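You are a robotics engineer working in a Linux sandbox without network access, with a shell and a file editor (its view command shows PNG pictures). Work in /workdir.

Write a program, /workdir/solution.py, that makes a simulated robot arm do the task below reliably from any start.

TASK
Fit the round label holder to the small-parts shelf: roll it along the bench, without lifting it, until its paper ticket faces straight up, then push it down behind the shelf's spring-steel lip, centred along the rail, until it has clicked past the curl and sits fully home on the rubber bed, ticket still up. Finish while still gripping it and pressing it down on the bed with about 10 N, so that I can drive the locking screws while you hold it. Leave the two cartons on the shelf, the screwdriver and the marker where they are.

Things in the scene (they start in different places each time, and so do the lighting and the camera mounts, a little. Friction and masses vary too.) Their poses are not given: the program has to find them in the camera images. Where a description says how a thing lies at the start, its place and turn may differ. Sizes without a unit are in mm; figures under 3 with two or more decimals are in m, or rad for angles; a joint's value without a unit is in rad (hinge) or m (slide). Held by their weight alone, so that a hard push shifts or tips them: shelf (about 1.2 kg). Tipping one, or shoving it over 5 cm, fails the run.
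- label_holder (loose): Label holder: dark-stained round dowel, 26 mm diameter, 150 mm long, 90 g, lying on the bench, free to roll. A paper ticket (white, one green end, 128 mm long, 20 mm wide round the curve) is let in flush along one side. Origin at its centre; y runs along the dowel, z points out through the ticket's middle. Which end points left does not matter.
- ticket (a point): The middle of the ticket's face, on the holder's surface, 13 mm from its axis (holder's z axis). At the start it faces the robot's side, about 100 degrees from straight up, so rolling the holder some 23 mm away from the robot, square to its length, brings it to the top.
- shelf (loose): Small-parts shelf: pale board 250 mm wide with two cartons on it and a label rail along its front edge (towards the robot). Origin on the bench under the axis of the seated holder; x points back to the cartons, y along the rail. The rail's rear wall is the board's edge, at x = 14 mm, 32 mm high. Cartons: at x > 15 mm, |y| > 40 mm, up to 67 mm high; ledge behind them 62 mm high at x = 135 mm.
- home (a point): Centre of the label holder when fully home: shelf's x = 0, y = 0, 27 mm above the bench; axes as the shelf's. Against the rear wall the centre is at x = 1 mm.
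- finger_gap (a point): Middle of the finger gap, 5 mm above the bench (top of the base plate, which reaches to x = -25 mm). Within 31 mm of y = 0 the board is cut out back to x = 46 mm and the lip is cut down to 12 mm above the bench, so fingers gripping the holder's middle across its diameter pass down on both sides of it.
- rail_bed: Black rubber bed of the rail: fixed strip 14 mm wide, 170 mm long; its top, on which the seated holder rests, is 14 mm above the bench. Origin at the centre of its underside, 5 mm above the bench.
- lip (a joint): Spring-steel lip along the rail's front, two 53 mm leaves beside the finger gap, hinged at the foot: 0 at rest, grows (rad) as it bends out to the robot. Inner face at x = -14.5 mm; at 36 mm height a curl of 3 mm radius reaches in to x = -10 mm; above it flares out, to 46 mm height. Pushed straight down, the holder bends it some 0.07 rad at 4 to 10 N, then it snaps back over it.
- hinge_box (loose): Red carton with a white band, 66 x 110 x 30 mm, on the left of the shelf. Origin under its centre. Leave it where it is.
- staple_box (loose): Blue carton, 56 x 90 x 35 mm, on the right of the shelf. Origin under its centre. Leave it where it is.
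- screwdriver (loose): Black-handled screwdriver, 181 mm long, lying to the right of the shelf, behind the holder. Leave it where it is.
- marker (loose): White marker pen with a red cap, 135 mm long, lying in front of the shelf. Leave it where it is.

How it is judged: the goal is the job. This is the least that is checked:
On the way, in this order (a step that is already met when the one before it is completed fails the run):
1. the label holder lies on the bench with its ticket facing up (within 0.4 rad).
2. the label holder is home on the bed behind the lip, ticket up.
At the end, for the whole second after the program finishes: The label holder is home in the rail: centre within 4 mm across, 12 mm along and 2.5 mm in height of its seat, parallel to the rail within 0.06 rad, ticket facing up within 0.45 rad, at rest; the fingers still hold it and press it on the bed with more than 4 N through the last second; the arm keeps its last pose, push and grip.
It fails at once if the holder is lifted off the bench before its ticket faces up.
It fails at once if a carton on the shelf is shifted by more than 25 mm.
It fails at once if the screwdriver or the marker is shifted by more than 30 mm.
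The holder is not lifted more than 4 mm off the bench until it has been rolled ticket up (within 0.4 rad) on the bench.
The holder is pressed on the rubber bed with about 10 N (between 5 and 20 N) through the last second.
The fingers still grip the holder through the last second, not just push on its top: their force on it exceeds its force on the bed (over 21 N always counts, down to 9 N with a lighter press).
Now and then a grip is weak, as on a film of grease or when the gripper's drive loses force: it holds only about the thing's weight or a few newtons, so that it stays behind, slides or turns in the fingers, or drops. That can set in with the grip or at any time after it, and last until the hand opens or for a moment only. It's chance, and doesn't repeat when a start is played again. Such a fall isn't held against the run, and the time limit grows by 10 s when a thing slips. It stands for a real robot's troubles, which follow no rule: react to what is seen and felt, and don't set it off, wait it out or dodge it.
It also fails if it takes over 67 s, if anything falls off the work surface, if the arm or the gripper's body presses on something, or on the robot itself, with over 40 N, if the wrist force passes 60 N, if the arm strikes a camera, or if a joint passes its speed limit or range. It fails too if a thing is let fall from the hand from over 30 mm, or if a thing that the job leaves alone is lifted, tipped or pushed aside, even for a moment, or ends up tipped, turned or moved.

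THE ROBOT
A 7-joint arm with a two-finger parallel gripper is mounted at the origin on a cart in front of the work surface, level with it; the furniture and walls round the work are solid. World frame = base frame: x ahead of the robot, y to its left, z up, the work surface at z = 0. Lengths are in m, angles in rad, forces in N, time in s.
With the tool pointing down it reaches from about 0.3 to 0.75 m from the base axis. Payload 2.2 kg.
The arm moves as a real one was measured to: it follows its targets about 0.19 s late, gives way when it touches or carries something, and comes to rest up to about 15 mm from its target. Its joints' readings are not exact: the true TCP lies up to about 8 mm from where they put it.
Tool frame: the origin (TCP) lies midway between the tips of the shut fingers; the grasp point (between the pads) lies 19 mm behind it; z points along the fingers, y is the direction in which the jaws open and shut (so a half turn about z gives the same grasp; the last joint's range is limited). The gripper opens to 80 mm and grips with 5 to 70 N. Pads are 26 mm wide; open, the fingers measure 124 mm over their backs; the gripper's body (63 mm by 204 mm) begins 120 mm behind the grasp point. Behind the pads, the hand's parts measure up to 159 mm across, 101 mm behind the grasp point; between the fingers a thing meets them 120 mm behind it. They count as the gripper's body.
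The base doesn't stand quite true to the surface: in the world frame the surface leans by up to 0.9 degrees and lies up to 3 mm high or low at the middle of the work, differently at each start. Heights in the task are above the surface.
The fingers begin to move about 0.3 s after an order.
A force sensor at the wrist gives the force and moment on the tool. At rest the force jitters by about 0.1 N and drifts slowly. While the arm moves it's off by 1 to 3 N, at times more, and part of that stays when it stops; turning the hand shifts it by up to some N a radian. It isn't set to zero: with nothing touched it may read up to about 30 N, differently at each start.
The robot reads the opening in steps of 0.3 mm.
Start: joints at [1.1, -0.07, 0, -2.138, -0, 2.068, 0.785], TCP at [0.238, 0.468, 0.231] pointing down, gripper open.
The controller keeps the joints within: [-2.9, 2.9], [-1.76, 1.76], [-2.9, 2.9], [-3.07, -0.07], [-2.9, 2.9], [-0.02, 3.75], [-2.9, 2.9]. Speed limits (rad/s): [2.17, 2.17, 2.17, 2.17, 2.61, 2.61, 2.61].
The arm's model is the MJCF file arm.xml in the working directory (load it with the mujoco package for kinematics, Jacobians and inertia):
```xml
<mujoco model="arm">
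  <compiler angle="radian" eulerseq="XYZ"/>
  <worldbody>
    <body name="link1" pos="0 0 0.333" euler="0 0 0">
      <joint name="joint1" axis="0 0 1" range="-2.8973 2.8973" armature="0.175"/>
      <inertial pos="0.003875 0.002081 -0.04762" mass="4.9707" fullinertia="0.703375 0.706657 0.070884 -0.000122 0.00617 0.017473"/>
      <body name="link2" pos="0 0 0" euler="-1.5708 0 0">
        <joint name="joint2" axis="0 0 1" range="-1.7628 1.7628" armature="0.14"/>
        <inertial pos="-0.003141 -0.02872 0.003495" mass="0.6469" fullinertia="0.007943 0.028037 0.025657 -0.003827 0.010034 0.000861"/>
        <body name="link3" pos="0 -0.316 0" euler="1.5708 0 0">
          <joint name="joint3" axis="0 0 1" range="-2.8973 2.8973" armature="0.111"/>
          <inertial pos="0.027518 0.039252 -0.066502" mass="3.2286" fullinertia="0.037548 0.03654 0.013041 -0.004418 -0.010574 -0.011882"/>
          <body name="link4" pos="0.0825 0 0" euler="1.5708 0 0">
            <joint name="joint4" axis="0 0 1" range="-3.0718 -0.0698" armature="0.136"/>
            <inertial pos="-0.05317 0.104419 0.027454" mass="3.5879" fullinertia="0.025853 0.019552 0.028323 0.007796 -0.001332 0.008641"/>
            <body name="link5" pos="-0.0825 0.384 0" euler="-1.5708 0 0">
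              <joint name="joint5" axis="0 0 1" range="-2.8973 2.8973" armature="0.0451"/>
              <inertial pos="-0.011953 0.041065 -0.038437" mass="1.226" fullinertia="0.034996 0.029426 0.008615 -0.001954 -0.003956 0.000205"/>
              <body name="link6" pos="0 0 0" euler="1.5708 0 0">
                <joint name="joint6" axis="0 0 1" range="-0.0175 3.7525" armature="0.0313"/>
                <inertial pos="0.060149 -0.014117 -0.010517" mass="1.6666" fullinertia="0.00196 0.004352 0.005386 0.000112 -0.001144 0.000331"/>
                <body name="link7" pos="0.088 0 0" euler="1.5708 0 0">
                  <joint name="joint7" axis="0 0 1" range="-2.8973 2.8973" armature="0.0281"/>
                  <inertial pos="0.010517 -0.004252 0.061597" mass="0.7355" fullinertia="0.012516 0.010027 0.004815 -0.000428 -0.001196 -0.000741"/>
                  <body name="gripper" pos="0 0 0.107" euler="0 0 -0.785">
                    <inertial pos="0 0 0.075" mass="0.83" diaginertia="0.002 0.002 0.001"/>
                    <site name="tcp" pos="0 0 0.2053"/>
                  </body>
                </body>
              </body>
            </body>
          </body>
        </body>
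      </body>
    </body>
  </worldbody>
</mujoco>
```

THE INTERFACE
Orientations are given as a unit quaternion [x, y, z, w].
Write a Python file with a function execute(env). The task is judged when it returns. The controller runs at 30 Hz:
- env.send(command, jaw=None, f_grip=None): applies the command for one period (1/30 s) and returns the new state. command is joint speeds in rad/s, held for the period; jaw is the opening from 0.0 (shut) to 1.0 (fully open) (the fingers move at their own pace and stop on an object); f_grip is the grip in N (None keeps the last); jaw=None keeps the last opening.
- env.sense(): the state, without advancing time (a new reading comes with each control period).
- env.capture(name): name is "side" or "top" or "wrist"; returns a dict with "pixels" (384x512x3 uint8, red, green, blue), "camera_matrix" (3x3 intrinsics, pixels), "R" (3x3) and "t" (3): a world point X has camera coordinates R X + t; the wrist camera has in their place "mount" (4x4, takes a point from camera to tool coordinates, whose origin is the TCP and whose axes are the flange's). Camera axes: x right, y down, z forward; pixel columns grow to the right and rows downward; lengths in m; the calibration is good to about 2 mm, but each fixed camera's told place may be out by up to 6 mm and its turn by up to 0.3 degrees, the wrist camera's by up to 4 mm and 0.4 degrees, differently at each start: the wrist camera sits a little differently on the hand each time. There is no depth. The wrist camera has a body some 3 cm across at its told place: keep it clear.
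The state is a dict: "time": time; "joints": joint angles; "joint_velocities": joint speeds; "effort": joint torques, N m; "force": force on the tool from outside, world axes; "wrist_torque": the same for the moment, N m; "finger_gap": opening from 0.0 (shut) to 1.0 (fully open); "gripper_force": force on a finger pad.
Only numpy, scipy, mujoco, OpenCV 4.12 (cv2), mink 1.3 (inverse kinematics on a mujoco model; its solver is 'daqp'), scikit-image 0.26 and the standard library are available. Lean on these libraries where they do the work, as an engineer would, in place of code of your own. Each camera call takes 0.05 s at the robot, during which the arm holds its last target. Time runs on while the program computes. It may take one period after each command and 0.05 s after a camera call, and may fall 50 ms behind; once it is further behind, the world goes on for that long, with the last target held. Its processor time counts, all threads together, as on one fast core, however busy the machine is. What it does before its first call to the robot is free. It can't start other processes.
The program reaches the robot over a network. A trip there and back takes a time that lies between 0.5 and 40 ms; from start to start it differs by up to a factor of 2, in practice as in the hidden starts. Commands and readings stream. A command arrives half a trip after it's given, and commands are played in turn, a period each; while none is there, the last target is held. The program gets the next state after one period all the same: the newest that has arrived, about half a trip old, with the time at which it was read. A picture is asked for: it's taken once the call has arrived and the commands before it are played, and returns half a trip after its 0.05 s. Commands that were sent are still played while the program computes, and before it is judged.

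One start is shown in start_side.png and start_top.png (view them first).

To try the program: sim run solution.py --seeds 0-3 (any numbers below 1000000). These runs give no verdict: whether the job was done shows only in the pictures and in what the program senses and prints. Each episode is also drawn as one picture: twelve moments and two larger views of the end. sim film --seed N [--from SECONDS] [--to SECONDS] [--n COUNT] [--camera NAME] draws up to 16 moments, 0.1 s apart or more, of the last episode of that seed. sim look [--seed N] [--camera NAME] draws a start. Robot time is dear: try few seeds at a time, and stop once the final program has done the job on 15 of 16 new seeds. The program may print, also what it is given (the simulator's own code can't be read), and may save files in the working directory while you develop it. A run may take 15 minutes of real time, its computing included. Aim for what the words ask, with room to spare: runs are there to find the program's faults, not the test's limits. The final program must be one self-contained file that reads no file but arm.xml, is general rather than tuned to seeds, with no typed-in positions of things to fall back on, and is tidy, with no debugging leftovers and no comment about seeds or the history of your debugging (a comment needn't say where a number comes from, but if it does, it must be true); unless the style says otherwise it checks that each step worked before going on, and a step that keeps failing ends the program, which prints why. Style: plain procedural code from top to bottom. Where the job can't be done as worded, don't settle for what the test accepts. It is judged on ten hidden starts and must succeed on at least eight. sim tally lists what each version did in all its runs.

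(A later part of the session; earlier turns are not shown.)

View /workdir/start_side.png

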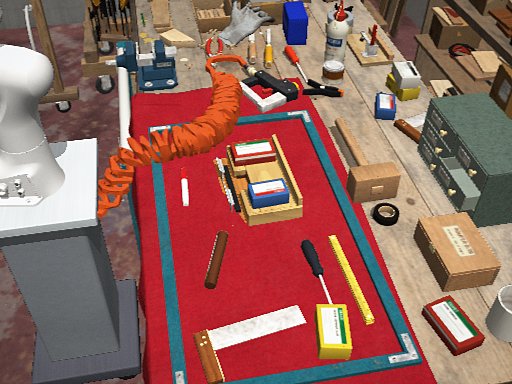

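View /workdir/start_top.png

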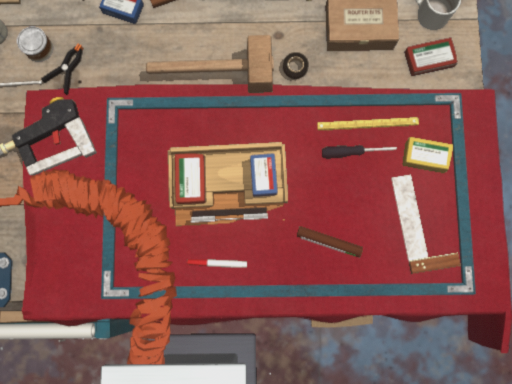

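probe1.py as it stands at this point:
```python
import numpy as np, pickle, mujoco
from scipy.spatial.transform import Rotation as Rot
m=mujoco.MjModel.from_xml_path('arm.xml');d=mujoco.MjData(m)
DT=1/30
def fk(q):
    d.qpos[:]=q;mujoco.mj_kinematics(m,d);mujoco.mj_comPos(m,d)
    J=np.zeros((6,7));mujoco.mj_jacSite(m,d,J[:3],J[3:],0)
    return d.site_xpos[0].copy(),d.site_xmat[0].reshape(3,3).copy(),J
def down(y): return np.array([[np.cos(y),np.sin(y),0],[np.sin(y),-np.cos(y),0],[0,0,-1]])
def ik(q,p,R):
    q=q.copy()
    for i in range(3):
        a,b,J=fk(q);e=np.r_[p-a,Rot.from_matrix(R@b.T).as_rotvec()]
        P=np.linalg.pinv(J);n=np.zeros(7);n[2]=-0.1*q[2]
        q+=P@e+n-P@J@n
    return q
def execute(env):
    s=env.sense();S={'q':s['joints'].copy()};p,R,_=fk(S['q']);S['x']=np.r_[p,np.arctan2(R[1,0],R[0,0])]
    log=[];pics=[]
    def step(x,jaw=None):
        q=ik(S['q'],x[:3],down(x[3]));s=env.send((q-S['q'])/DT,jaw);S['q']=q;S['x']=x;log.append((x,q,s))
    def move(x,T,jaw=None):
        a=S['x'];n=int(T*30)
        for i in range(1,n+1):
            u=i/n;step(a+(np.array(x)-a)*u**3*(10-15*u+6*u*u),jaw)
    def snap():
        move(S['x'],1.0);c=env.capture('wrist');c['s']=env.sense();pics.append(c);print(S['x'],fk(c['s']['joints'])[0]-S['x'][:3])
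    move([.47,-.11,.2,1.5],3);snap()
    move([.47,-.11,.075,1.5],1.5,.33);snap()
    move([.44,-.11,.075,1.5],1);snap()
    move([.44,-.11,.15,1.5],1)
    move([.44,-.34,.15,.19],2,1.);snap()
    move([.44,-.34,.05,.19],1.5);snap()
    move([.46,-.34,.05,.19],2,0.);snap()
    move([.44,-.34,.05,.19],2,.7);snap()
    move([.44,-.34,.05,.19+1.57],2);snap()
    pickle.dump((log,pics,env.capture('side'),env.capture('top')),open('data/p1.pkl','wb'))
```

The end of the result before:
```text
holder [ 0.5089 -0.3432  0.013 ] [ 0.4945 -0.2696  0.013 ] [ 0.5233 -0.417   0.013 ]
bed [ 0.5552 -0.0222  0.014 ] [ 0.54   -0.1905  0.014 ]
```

```bash
cd /workdir; sed -i 's/\[\.47,-\.11/[.548,-.106/; s/\[\.44,-\.11/[.518,-.106/; s/\[\.44,-\.34/[.509,-.343/; s/\[\.46,-\.34/[.53,-.343/' probe1.py; sim run probe1.py --seeds 0; cat > v1.py <<'E'
import pickle,numpy as np,cv2
log,pics,_,_=pickle.load(open('data/p1.pkl','rb'))
im=[cv2.resize(p['pixels'],None,fx=2,fy=2,interpolation=cv2.INTER_CUBIC) for p in pics];im.append(im[0]*0)
cv2.imwrite('v.png',np.vstack([np.hstack(im[:2]),np.hstack(im[2:4])])[...,::-1])
cv2.imwrite('v2.png',np.vstack([np.hstack(im[4:6]),np.hstack(im[6:8])])[...,::-1])
E
python v1.py; python -c "import matplotlib; print(matplotlib.__version__)"; ls pics
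```

View /workdir/v.png

View /workdir/v2.png

```text
seed 0: ran (26.25 s)
  peaks (forces smoothed over 0.04 s; joint_speed as a share of its limit): {'wrist_N': 0.75, 'joint_speed': 0.54}
  printed:
    [ 0.548 -0.106  0.2    1.5  ] [-0.00120897 -0.00224687  0.00022674]
    [ 0.548 -0.106  0.075  1.5  ] [-0.00121363 -0.0019312   0.00238853]
    [ 0.518 -0.106  0.075  1.5  ] [ 0.00289649 -0.00247893 -0.00162275]
    [ 0.509 -0.343  0.15   0.19 ] [ 0.00053999 -0.00147763  0.00055751]
    [ 0.509 -0.343  0.05   0.19 ] [-0.00173381 -0.00017639  0.00282529]
    [ 0.53  -0.343  0.05   0.19 ] [-0.00415651 -0.00042975  0.00276247]
    [ 0.509 -0.343  0.05   0.19 ] [ 0.00445318 -0.00016322 -0.00201845]
    [ 0.509 -0.343  0.05   1.76 ] [ 0.0032854  -0.0010765  -0.00235134]
seed 0 drawn, picture: /workdir/pics/film_3_0.png
1 run
film_3_0.png
look_1.png
look_2.png
look_3.png
Traceback (most recent call last):
  File "<string>", line 1, in <module>
    import matplotlib; print(matplotlib.__version__)
    ^^^^^^^^^^^^^^^^^
ModuleNotFoundError: No module named 'matplotlib'
```

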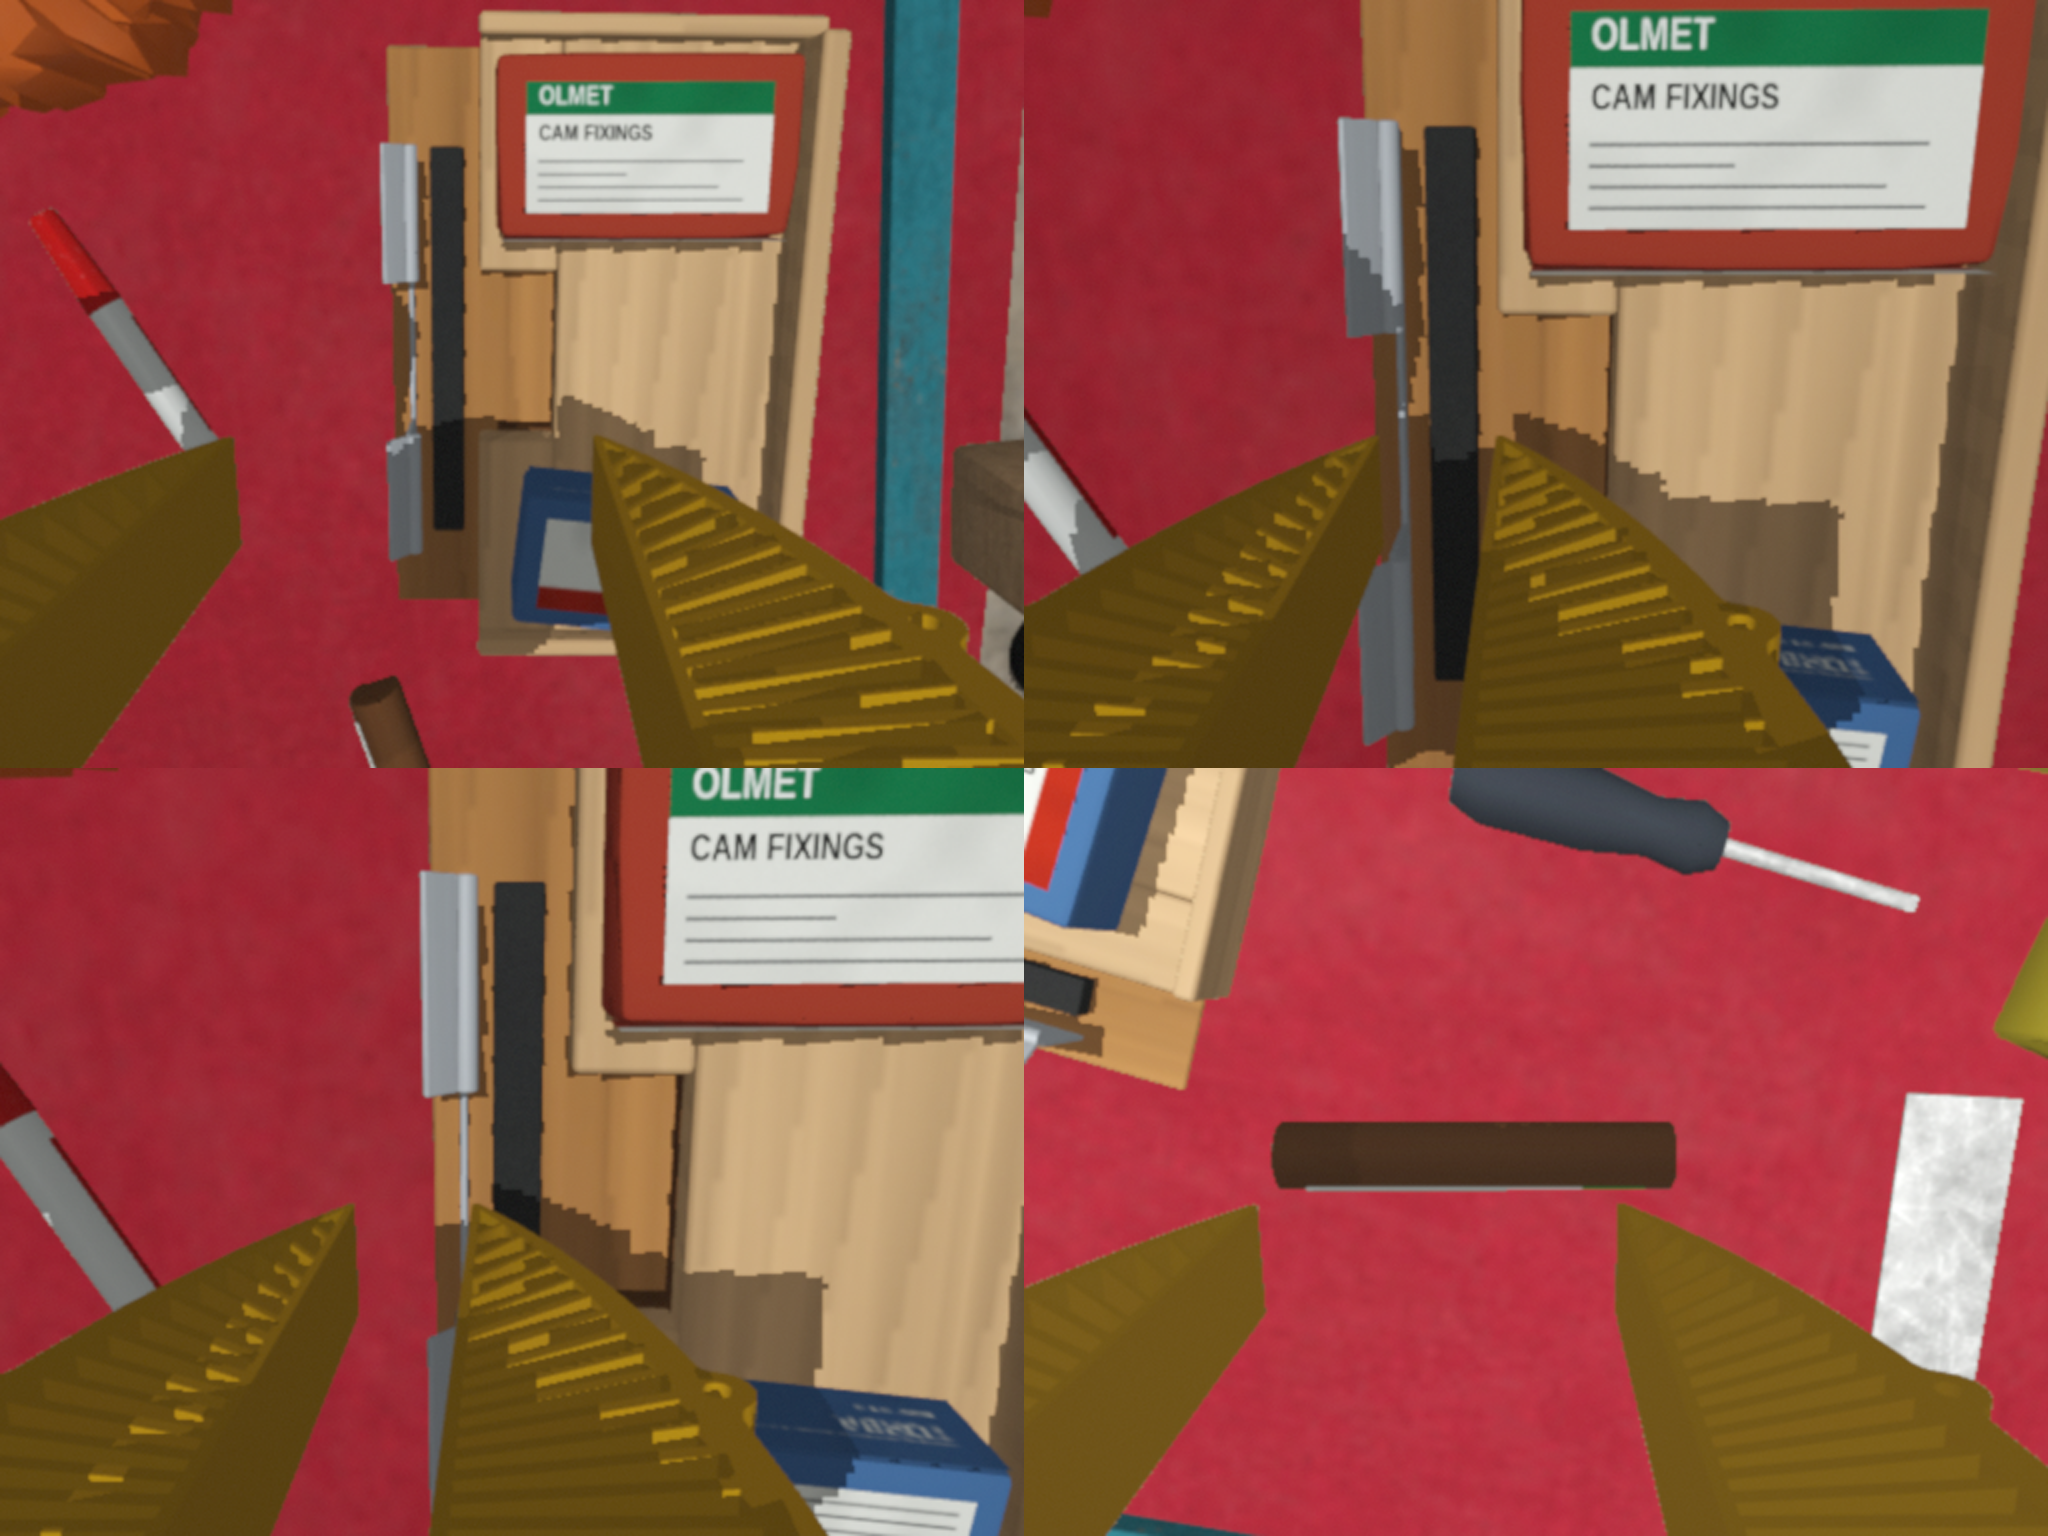

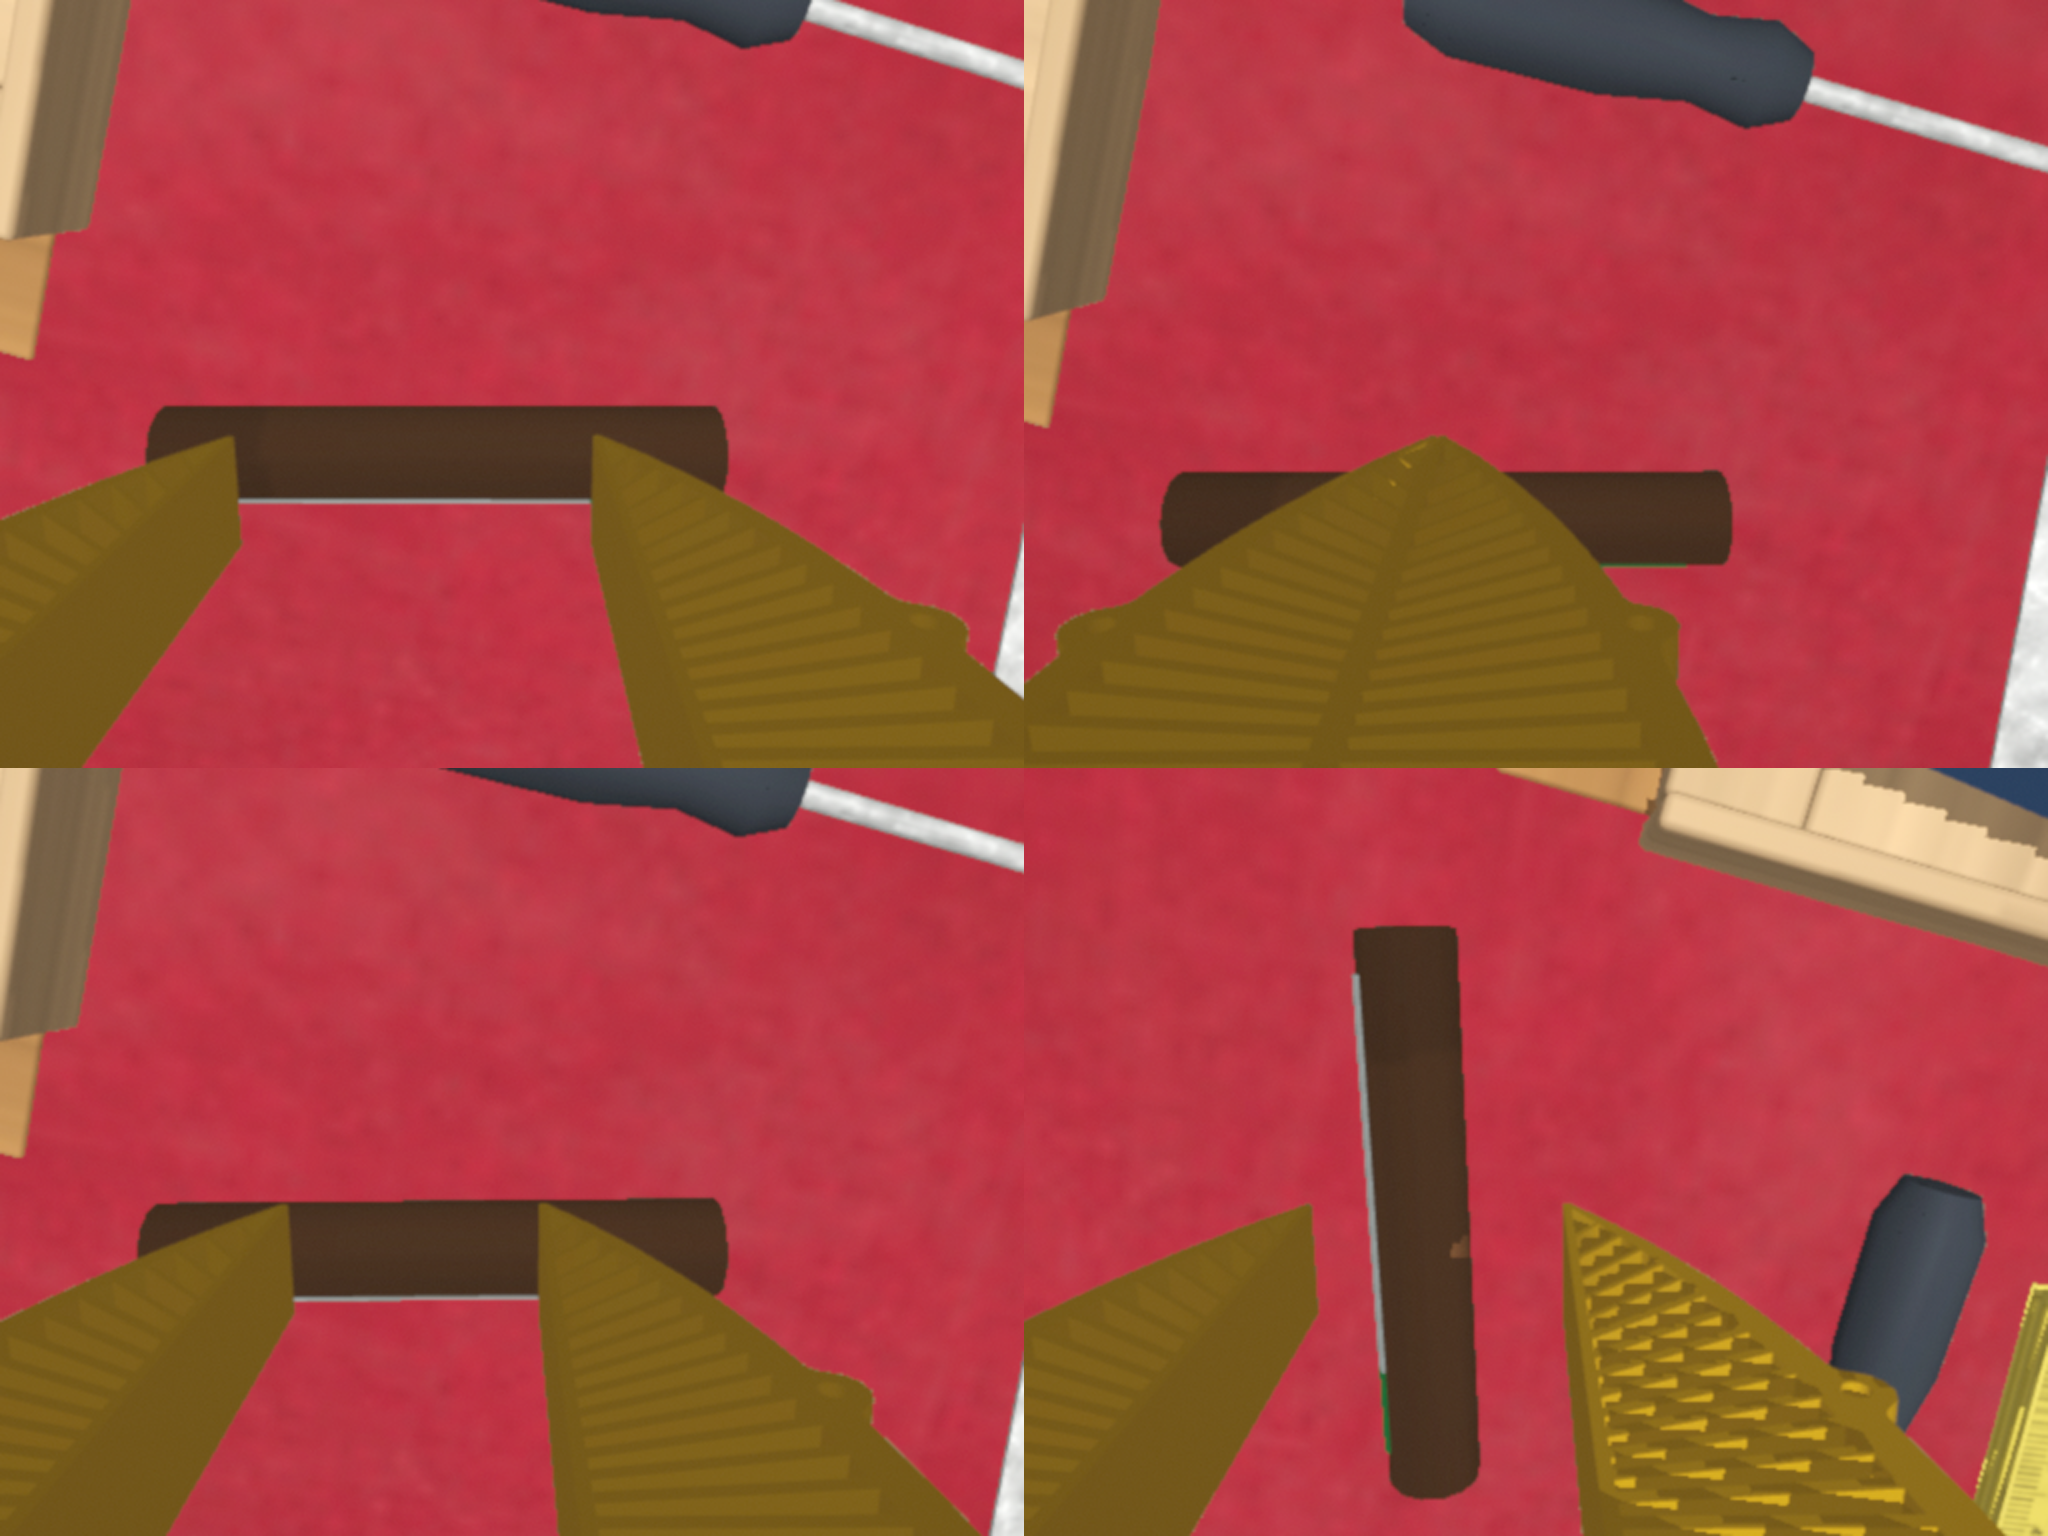

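```bash
cd /workdir; cat > v2.py <<'E'
import pickle,numpy as np,cv2
from probe1 import *
np.set_printoptions(precision=2,suppress=True,linewidth=200)
log,pics,side,top=pickle.load(open('data/p1.pkl','rb'))
c=pics[4];K=c['camera_matrix'];M=c['mount']
for uv in[(233,436),(241,544),(594,435),(591,543)]:
    r=M[:3,:3]@np.linalg.solve(K,[(uv[0]-.5)/2,(uv[1]-.5)/2,1]);print((M[:3,3]-r*M[2,3]/r[2])*1000)
print(c['pixels'][198:256,210]); print(c['pixels'][300,50],c['pixels'][300,400])
print(pics[1]['pixels'][110,195:232]);print(pics[1]['pixels'][270,198:230])
for i,(x,q,s) in enumerate(log):
    if i%8==0:
        p,R,_=fk(s['joints']);print(i,round(s['time'],2),x*1000,(p-x[:3])*1000,(s['joints']-q)*1000,s['force'],round(s['finger_gap'],3),round(s['gripper_force'],1))
E
python v2.py
```

View /workdir/pics/film_3_0.png

```text
[  9.76 -40.82   0.  ]
[-16.52 -40.89   0.  ]
[10.   40.79  0.  ]
[-16.25  40.67   0.  ]
[[191  49  66]
 [192  50  68]
 [192  49  66]
 [190  50  66]
 [170  50  58]
 [ 91  46  35]
 [ 68  48  32]
 [ 69  48  33]
 [ 71  48  34]
 [ 72  49  32]
 [ 73  50  33]
 [ 75  51  34]
 [ 75  49  34]
 [ 75  51  33]
 [ 76  53  36]
 [ 77  54  37]
 [ 78  52  35]
 [ 77  51  34]
 [ 78  54  35]
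 [ 78  53  35]
 [ 79  55  37]
 [ 77  54  36]
 [ 78  54  37]
 [ 78  54  36]
 [ 77  53  34]
 [ 78  54  34]
 [ 78  54  37]
 [ 78  53  37]
 [ 77  53  36]
 [ 78  53  35]
 [ 77  51  32]
 [ 75  51  33]
 [ 75  52  35]
 [ 76  52  36]
 [ 75  51  34]
 [ 75  51  34]
 [ 75  51  34]
 [ 75  50  33]
 [ 74  51  34]
 [ 73  50  34]
 [ 73  51  34]
 [ 73  50  35]
 [ 73  50  35]
 [ 71  49  35]
 [ 69  48  33]
 [ 70  48  32]
 [ 70  49  31]
 [ 70  49  32]
 [ 71  49  32]
 [ 71  48  32]
 [ 77  59  48]
 [116 114 110]
 [154 154 152]
 [168 134 134]
 [189  69  80]
 [191  51  68]
 [191  51  68]
 [191  52  68]]
[115  86  24] [129  98  26]
[[ 86  60  35]
 [ 93  63  36]
 [136  96  55]
 [157 112  63]
 [156 111  64]
 [130  92  55]
 [ 81  61  44]
 [ 46  43  41]
 [ 43  44  43]
 [ 41  43  42]
 [ 43  44  43]
 [ 43  44  45]
 [ 44  44  44]
 [ 43  44  43]
 [ 44  45  46]
 [ 42  42  43]
 [ 40  41  43]
 [ 41  43  43]
 [ 43  44  45]
 [ 43  43  44]
 [ 43  44  44]
 [ 42  43  43]
 [ 42  43  43]
 [ 43  43  43]
 [ 43  42  43]
 [ 39  40  41]
 [ 41  42  42]
 [ 41  42  42]
 [ 40  40  42]
 [ 37  37  39]
 [ 33  31  30]
 [ 54  39  27]
 [ 85  58  34]
 [135  95  54]
 [157 112  64]
 [161 115  66]
 [163 116  66]]
[[83 57 31]
 [82 55 29]
 [83 56 32]
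 [82 55 33]
 [80 54 31]
 [66 46 31]
 [39 32 25]
 [22 21 19]
 [20 20 20]
 [22 23 23]
 [18 21 21]
 [21 22 23]
 [21 22 23]
 [24 24 24]
 [23 22 23]
 [23 24 22]
 [21 20 19]
 [21 23 21]
 [22 24 22]
 [24 23 24]
 [23 22 23]
 [24 23 24]
 [24 24 24]
 [22 23 22]
 [24 23 22]
 [23 21 22]
 [21 23 22]
 [23 23 23]
 [27 25 22]
 [54 40 27]
 [80 58 29]
 [98 72 26]]
0 0.02 [ 238.43  468.29  232.02 1099.86] [-0.    0.01 -0.  ] [ 0.02 -1.59 -0.01 -2.3   0.01  2.62 -0.01] [  7.31  13.98 -23.42] 1.001 0.0
8 0.28 [ 241.08  463.38  231.74 1103.28] [-2.57  4.88  0.28] [ 5.19  7.48  3.36  8.93  0.3   0.48 11.97] [  7.25  13.65 -23.51] 1.001 0.0
16 0.55 [ 253.82  439.73  230.42 1119.76] [-10.53  25.75   1.32] [27.61 49.52 13.74 59.51  2.23 -8.69 62.71] [  6.62  14.74 -24.28] 1.001 0.0
24 0.82 [ 280.2   390.8   227.7  1153.86] [-19.27  50.95   0.36] [ 65.29 103.81  21.01 116.6    9.   -22.4  122.24] [  4.8   14.65 -22.96] 1.001 0.0
32 1.08 [ 319.41  318.06  223.64 1204.53] [-27.89  69.89   2.28] [112.63 120.92  25.61 134.08  20.91 -34.04 184.6 ] [  6.27  16.59 -22.83] 1.001 0.0
40 1.35 [ 367.55  228.76  218.66 1266.76] [-33.98  79.74   4.62] [162.03  87.12  23.37 101.52  23.66 -42.42 241.91] [  5.38  16.46 -26.43] 1.001 0.0
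48 1.62 [ 418.88  133.54  213.35 1333.1 ] [-37.35  81.31   5.78] [194.16   8.6    6.89  28.59  12.16 -42.8  271.32] [  5.5   16.09 -22.31] 1.001 0.0
56 1.88 [ 467.02   44.24  208.38 1395.32] [-40.67  73.77   7.65] [193.75 -84.67 -20.72 -60.41  -7.53 -31.35 253.93] [  6.77  13.49 -23.98] 1.001 0.0
64 2.15 [ 506.22  -28.5   204.32 1446.  ] [-41.19  55.49   8.33] [ 169.87 -135.4   -51.34 -122.06  -28.51   -9.84  197.46] [  4.14  14.86 -24.29] 1.001 0.0
72 2.42 [ 532.6   -77.43  201.59 1480.1 ] [-32.11  34.4    7.42] [ 120.87 -114.92  -52.3  -114.32  -31.66    2.11  128.24] [  5.59  14.08 -23.47] 1.001 0.0
80 2.68 [ 545.35 -101.08  200.27 1496.57] [-18.03  14.16   3.51] [ 68.71 -65.07 -39.74 -71.75 -23.8   10.32  66.36] [  4.82  13.76 -24.58] 1.001 0.0
88 2.95 [ 548.   -105.99  200.   1499.99] [-5.96 -0.62  0.52] [ 31.8  -22.23 -26.67 -28.3  -20.71  12.37  27.9 ] [  5.44  13.86 -23.21] 1.001 0.0
96 3.22 [ 548. -106.  200. 1500.] [-1.63 -2.9  -0.03] [ 17.95  -9.36 -15.58 -13.93 -20.29  12.37  19.91] [  4.77  13.62 -23.55] 1.001 0.0
104 3.48 [ 548. -106.  200. 1500.] [-1.18 -2.12  0.23] [ 14.82  -9.26 -11.02 -13.24 -20.18  12.36  19.82] [  4.47  14.04 -23.61] 1.001 0.0
112 3.75 [ 548. -106.  200. 1500.] [-1.21 -2.26  0.22] [ 13.41  -9.25  -9.89 -13.24 -20.15  12.36  19.8 ] [  4.56  14.03 -23.88] 1.001 0.0
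120 4.12 [ 548.   -106.    199.99 1500.  ] [-1.2  -2.23  0.24] [ 13.01  -9.27  -9.43 -13.22 -20.13  12.33  19.79] [  4.54  13.93 -23.71] 1.001 0.0
128 4.38 [ 548.   -106.    192.76 1500.  ] [-1.22 -2.23  7.4 ] [ 12.96 -16.75  -9.4   -3.32 -20.13  -5.17  19.79] [  4.31  14.08 -23.65] 1.001 0.0
136 4.65 [ 548.   -106.    165.03 1500.  ] [-2.59 -1.97 28.61] [ 12.94 -37.51  -9.35  30.85 -20.13 -71.19  19.79] [  4.82  13.99 -23.45] 0.774 0.0
144 4.92 [ 548.   -106.    124.59 1500.  ] [-0.62 -2.21 40.4 ] [  12.71  -52.92   -9.34   45.54  -20.12 -104.2    19.79] [  5.25  13.96 -22.83] 0.442 0.0
152 5.18 [ 548.   -106.     90.23 1500.  ] [-0.95 -1.98 32.  ] [ 12.27 -48.55  -9.34  29.51 -20.12 -86.42  19.79] [  4.39  11.84 -24.63] 0.332 0.0
160 5.45 [ 548.   -106.     75.77 1500.  ] [-1.58 -1.81 13.61] [ 11.87 -19.83  -9.35  16.42 -20.13 -48.19  19.79] [  4.18  13.81 -23.65] 0.329 0.0
168 5.72 [ 548. -106.   75. 1500.] [-1.41 -1.89  2.55] [ 11.64   1.77  -9.34  14.45 -20.14 -27.07  19.78] [  4.85  13.61 -23.77] 0.329 0.0
176 5.98 [ 548. -106.   75. 1500.] [-1.22 -1.93  2.38] [ 11.62   2.2   -9.34  14.44 -20.13 -26.09  19.79] [  4.63  14.   -23.59] 0.329 0.0
184 6.25 [ 548. -106.   75. 1500.] [-1.21 -1.93  2.39] [ 11.62   2.19  -9.35  14.44 -20.11 -26.04  19.78] [  4.69  14.06 -23.58] 0.329 0.0
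192 6.52 [ 548. -106.   75. 1500.] [-1.22 -1.93  2.38] [ 11.62   2.2   -9.34  14.43 -20.12 -26.06  19.78] [  4.72  14.01 -23.61] 0.329 0.0
200 6.88 [ 546.26 -106.     75.   1500.  ] [ 0.53 -1.93  2.39] [ 12.06   6.44  -9.19  20.75 -20.18 -28.12  20.42] [  4.65  14.06 -23.58] 0.329 0.0
208 7.15 [ 534.87 -106.     75.   1500.  ] [11.12 -2.21  1.6 ] [ 14.48  34.19  -8.4   59.36 -20.42 -39.61  24.56] [  5.02  14.53 -22.76] 0.329 0.0
216 7.42 [ 521.66 -106.     75.   1500.  ] [15.91 -2.85 -3.42] [ 14.74  57.64  -8.04  78.2  -20.47 -38.74  26.26] [  4.09  14.27 -23.43] 0.329 0.0
224 7.68 [ 518. -106.   75. 1500.] [ 7.47 -2.94 -3.29] [ 12.08  37.6   -8.7   48.97 -20.3  -30.53  23.07] [  3.78  14.1  -23.47] 0.329 0.0
232 7.95 [ 518. -106.   75. 1500.] [ 3.14 -2.52 -1.64] [ 11.6   22.89  -9.13  32.49 -20.18 -27.41  22.06] [  4.73  14.22 -23.47] 0.329 0.0
240 8.22 [ 518. -106.   75. 1500.] [ 2.9  -2.47 -1.62] [ 11.73  22.08  -9.27  31.33 -20.13 -26.78  22.03] [  4.75  14.08 -23.45] 0.329 0.0
248 8.48 [ 518. -106.   75. 1500.] [ 2.89 -2.47 -1.64] [ 11.79  22.09  -9.31  31.28 -20.14 -26.73  22.02] [  4.84  14.1  -23.49] 0.329 0.0
256 8.84 [ 518.  -106.    75.2 1500. ] [ 2.89 -2.47 -1.83] [ 11.79  22.47  -9.32  31.19 -20.13 -26.25  22.01] [  4.82  14.05 -23.45] 0.329 0.0
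264 9.11 [ 518.   -106.     90.74 1500.  ] [  3.2   -2.52 -16.74] [ 11.8   51.02  -9.33  23.41 -20.13  11.27  22.02] [  4.24  13.86 -23.84] 0.329 0.0
272 9.38 [ 518.   -106.    126.19 1500.  ] [  7.86  -3.45 -37.36] [ 11.79  83.93  -9.32  -1.47 -20.12  89.93  22.02] [  4.7   13.92 -23.87] 0.329 0.0
280 9.64 [ 518.   -106.    148.56 1500.  ] [  6.56  -3.43 -23.7 ] [ 11.79  49.3   -9.2   -8.02 -20.12  66.77  21.76] [  6.56  12.46 -22.54] 0.329 0.0
288 9.91 [ 517.98 -106.63  150.   1496.5 ] [ 6.1  -2.72 -2.48] [ 12.46   9.31  -8.41   0.19 -20.15  26.03  19.07] [  4.27  14.37 -23.29] 0.329 0.0
296 10.18 [ 517.48 -119.73  150.   1424.12] [ 5.97  9.08 -1.7 ] [ 26.04   1.1   -0.34  -7.91 -20.16  25.56 -28.65] [  4.64  14.88 -23.53] 0.365 0.0
304 10.44 [ 516.11 -155.74  150.   1225.06] [ 4.24 29.85 -1.4 ] [  47.86  -20.81   13.58  -35.33  -18.35   31.79 -118.79] [  4.56  16.4  -23.64] 0.679 0.0
312 10.71 [ 514.06 -209.73  150.    926.63] [ 1.68 44.35  1.59] [  70.65  -55.65   12.56  -73.92  -20.74   40.21 -183.81] [  7.15  13.03 -21.77] 0.982 0.0
320 10.97 [ 511.86 -267.77  150.    605.85] [-0.3  46.36  2.72] [  76.33  -76.97    3.84 -102.22  -22.31   48.98 -207.49] [  8.6   12.83 -23.12] 1.001 0.0
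328 11.24 [ 510.1  -314.12  150.    349.65] [-2.06 35.77  2.79] [  63.48  -76.04   -6.01 -104.37  -20.71   51.75 -177.76] [  9.8   13.67 -23.39] 1.001 0.0
336 11.51 [ 509.17 -338.45  150.    215.17] [-3.41 15.95  2.13] [  45.57  -51.76  -20.41  -73.99  -16.43   44.1  -107.61] [ 11.35  10.9  -25.48] 1.001 0.0
344 11.78 [ 509. -343.  150.  190.] [-2.59 -0.55  0.91] [ 27.18 -21.83 -25.46 -34.46 -11.57  32.83 -38.61] [ 11.38   9.9  -23.04] 1.001 0.0
352 12.04 [ 509. -343.  150.  190.] [-0.17 -2.29  0.36] [ 17.26 -12.13 -16.76 -21.61  -9.41  28.83 -15.85] [ 11.63  10.61 -23.81] 1.001 0.0
360 12.31 [ 509. -343.  150.  190.] [ 0.57 -1.45  0.55] [ 14.41 -12.01 -12.48 -20.84  -8.78  28.21 -12.5 ] [ 11.56  10.87 -23.53] 1.001 0.0
368 12.57 [ 509. -343.  150.  190.] [ 0.5  -1.54  0.55] [ 12.9  -12.02 -11.27 -20.83  -8.59  28.19 -12.45] [ 11.68  10.89 -23.45] 1.001 0.0
376 12.93 [ 509.   -343.    149.92  190.  ] [ 0.54 -1.47  0.63] [ 12.49 -12.11 -10.77 -20.75  -8.53  28.   -12.36] [ 11.6   10.97 -23.57] 1.001 0.0
384 13.2 [ 509.   -343.    142.36  190.  ] [ 0.49 -1.43  7.97] [ 12.45 -21.03 -10.74 -13.31  -8.52  11.28 -12.36] [ 11.69  10.89 -23.1 ] 1.001 0.0
392 13.47 [ 509.   -343.    118.26  190.  ] [-1.41 -0.2  24.63] [ 12.4  -40.77 -10.72   7.41  -8.5  -41.3  -12.32] [ 10.82  11.16 -22.42] 1.001 0.0
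400 13.73 [ 509.   -343.     85.65  190.  ] [-2.08  0.13 33.71] [ 12.25 -49.51 -10.71  24.03  -8.5  -80.87 -12.21] [ 11.02  11.12 -22.97] 1.001 0.0
408 14.0 [ 509.   -343.     59.77  190.  ] [-1.81 -0.09 25.08] [ 12.17 -38.26 -10.72  17.39  -8.5  -65.65 -11.98] [ 11.13  11.57 -22.39] 1.001 0.0
416 14.27 [ 509.   -343.     50.27  190.  ] [-1.98  0.01  9.79] [ 12.15 -12.82 -10.72  12.67  -8.5  -38.32 -11.68] [ 11.42   9.92 -24.21] 1.001 0.0
424 14.53 [ 509. -343.   50.  190.] [-1.89 -0.07  2.78] [ 12.12   0.26 -10.72  12.65  -8.51 -26.38 -11.5 ] [ 11.84  10.71 -23.5 ] 1.001 0.0
432 14.8 [ 509. -343.   50.  190.] [-1.75 -0.17  2.82] [ 12.11   0.25 -10.72  12.64  -8.5  -25.81 -11.46] [ 11.64  10.56 -23.61] 1.001 0.0
440 15.07 [ 509. -343.   50.  190.] [-1.74 -0.18  2.82] [ 12.11   0.27 -10.72  12.65  -8.5  -25.79 -11.47] [ 11.65  10.7  -23.63] 1.001 0.0
448 15.33 [ 509. -343.   50.  190.] [-1.74 -0.18  2.82] [ 12.1    0.25 -10.71  12.65  -8.51 -25.79 -11.46] [ 11.73  10.67 -23.59] 1.001 0.0
456 15.69 [ 509.28 -343.     50.    190.  ] [-2.02 -0.18  2.82] [ 11.91  -0.31 -10.77  11.7   -8.48 -25.43 -11.73] [ 11.56  10.55 -23.64] 1.001 0.0
464 15.96 [ 511.17 -343.     50.    190.  ] [-3.79  0.    2.82] [ 10.4   -4.28 -10.67   5.22  -8.34 -22.89 -13.17] [ 11.63  10.75 -23.65] 0.855 0.0
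472 16.23 [ 515.07 -343.     50.    190.  ] [-7.02  0.92  2.83] [  7.21 -12.45  -9.32  -8.18  -8.14 -17.54 -15.08] [ 11.8   10.66 -23.75] 0.526 0.0
480 16.49 [ 520.16 -343.     50.    190.  ] [-10.33   2.22   3.27] [  2.92 -22.93  -6.51 -24.36  -7.96 -10.51 -16.55] [ 11.6   10.92 -23.62] 0.194 0.0
488 16.76 [ 525.06 -343.     50.    190.  ] [-10.13   1.76   4.02] [ -1.38 -26.66  -2.92 -29.68  -7.95  -3.69 -17.07] [ 11.3   11.19 -23.54] 0.007 0.0
496 17.02 [ 528.5 -343.    50.   190. ] [-8.23  0.86  3.48] [ -4.52 -23.17   0.44 -26.86  -8.05   1.12 -16.61] [ 11.47  10.68 -22.9 ] 0.007 0.0
504 17.29 [ 529.89 -343.     50.    190.  ] [-5.87  0.02  3.02] [ -5.9  -18.11   2.64 -20.81  -8.25   3.11 -15.54] [ 11.45  10.57 -23.55] 0.007 0.0
512 17.56 [ 530. -343.   50.  190.] [-4.39 -0.34  2.77] [ -5.45 -14.79   2.99 -16.42  -8.4    3.26 -14.64] [ 11.34  10.5  -24.04] 0.007 0.0
520 17.82 [ 530. -343.   50.  190.] [-4.18 -0.42  2.74] [ -5.46 -14.28   3.09 -15.74  -8.48   3.26 -14.53] [ 11.47  10.43 -23.75] 0.007 0.0
528 18.09 [ 530. -343.   50.  190.] [-4.15 -0.42  2.76] [ -5.48 -14.3    3.13 -15.71  -8.48   3.27 -14.52] [ 11.25  10.43 -23.74] 0.007 0.0
536 18.36 [ 530. -343.   50.  190.] [-4.17 -0.43  2.75] [ -5.52 -14.29   3.14 -15.72  -8.51   3.26 -14.51] [ 11.36  10.57 -23.75] 0.007 0.0
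544 18.73 [ 529.89 -343.     50.    190.  ] [-4.06 -0.43  2.75] [ -5.44 -14.05   3.15 -15.33  -8.51   3.1  -14.41] [ 11.33  10.57 -23.8 ] 0.007 0.0
552 18.99 [ 528.5 -343.    50.   190. ] [-2.66 -0.42  2.76] [ -4.38 -11.05   3.34 -10.33  -8.63   1.12 -13.14] [ 11.36  10.39 -23.85] 0.073 0.0
560 19.26 [ 525.06 -343.     50.    190.  ] [ 0.78 -0.43  2.76] [ -1.69  -3.64   3.63   1.91  -8.81  -3.7  -10.03] [ 11.35  10.53 -23.87] 0.398 0.0
568 19.52 [ 520.16 -343.     50.    190.  ] [ 5.68 -0.43  2.75] [  2.34   6.84   3.92  19.19  -8.99 -10.51  -5.61] [ 11.52  10.34 -23.83] 0.687 0.0
576 19.79 [ 515.07 -343.     50.    190.  ] [ 8.74 -0.24  1.34] [  5.29  17.59   3.98  33.48  -9.05 -17.44  -1.04] [ 11.37  10.85 -23.65] 0.701 0.0
584 20.06 [ 511.17 -343.     50.    190.  ] [ 8.08 -0.69 -1.42] [  4.43  25.77   3.75  40.17  -8.99 -22.66   2.44] [ 11.81  10.79 -23.99] 0.701 0.0
592 20.32 [ 509.28 -343.     50.    190.  ] [ 6.5  -0.72 -2.68] [  3.3   27.37   3.45  40.02  -8.81 -25.18   4.04] [ 11.91  10.77 -23.76] 0.701 0.0
600 20.59 [ 509. -343.   50.  190.] [ 4.93 -0.38 -2.17] [  2.62  23.38   3.16  35.29  -8.63 -25.54   4.17] [ 12.33  10.58 -23.76] 0.701 0.0
608 20.86 [ 509. -343.   50.  190.] [ 4.5  -0.19 -1.99] [  2.63  22.05   3.02  33.72  -8.55 -25.55   4.11] [ 12.03  10.61 -23.49] 0.701 0.0
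616 21.12 [ 509. -343.   50.  190.] [ 4.45 -0.17 -2.02] [  2.68  22.04   2.96  33.62  -8.52 -25.56   4.1 ] [ 11.9   10.68 -23.65] 0.701 0.0
624 21.39 [ 509. -343.   50.  190.] [ 4.46 -0.16 -2.02] [  2.7   22.04   2.96  33.63  -8.51 -25.56   4.09] [ 11.9   10.71 -23.51] 0.701 0.0
632 21.76 [ 509.   -343.     50.    191.82] [ 4.45 -0.16 -2.03] [  2.95  22.05   2.69  33.61  -8.35 -25.56   5.8 ] [ 11.85  10.82 -23.53] 0.701 0.0
640 22.02 [ 509.   -343.     50.    262.09] [ 4.45 -0.16 -2.02] [ 10.57  22.03  -5.27  33.61  -3.58 -25.55  71.45] [ 11.87  10.86 -23.56] 0.701 0.0
648 22.29 [ 509.   -343.     50.    481.73] [ 4.3  -0.38 -2.02] [ 26.91  21.9  -22.89  33.59   7.31 -25.49 198.27] [ 11.24  11.5  -23.56] 0.701 0.0
656 22.56 [ 509.   -343.     50.    828.79] [ 4.85  0.42 -1.99] [ 30.83  21.62 -27.51  33.53  18.68 -25.33 304.87] [ 10.29  12.24 -23.04] 0.701 0.0
664 22.82 [ 509.   -343.     50.   1215.81] [ 5.24  1.01 -1.92] [ 23.37  21.42 -20.06  33.39  20.53 -25.23 342.63] [  9.27  14.79 -23.96] 0.701 0.0
672 23.09 [ 509.   -343.     50.   1537.47] [ 5.25  1.18 -1.93] [ 11.32  21.5   -7.72  33.15  15.25 -25.27 292.99] [  5.23  14.4  -23.35] 0.701 0.0
680 23.36 [ 509.   -343.     50.   1718.22] [ 5.14  1.24 -2.03] [ -4.09  21.79   8.35  32.96   5.69 -25.42 178.16] [  4.59  14.58 -23.5 ] 0.701 0.0
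688 23.62 [ 509.   -343.     50.   1759.93] [ 4.96  1.21 -2.13] [-22.58  21.99  27.5   32.76  -5.93 -25.53  62.78] [  4.05  13.78 -23.32] 0.701 0.0
696 23.89 [ 509. -343.   50. 1760.] [ 3.77 -0.44 -2.25] [-24.8   22.04  27.9   32.71 -12.19 -25.55  22.9 ] [  3.16  13.53 -23.52] 0.701 0.0
704 24.16 [ 509. -343.   50. 1760.] [ 3.62 -0.62 -2.31] [-19.12  22.04  22.88  32.71 -14.47 -25.55  19.55] [  3.18  13.65 -23.43] 0.701 0.0
712 24.43 [ 509. -343.   50. 1760.] [ 3.42 -0.9  -2.34] [-17.01  22.04  20.65  32.71 -15.3  -25.55  19.19] [  3.3   13.36 -23.34] 0.701 0.0
```

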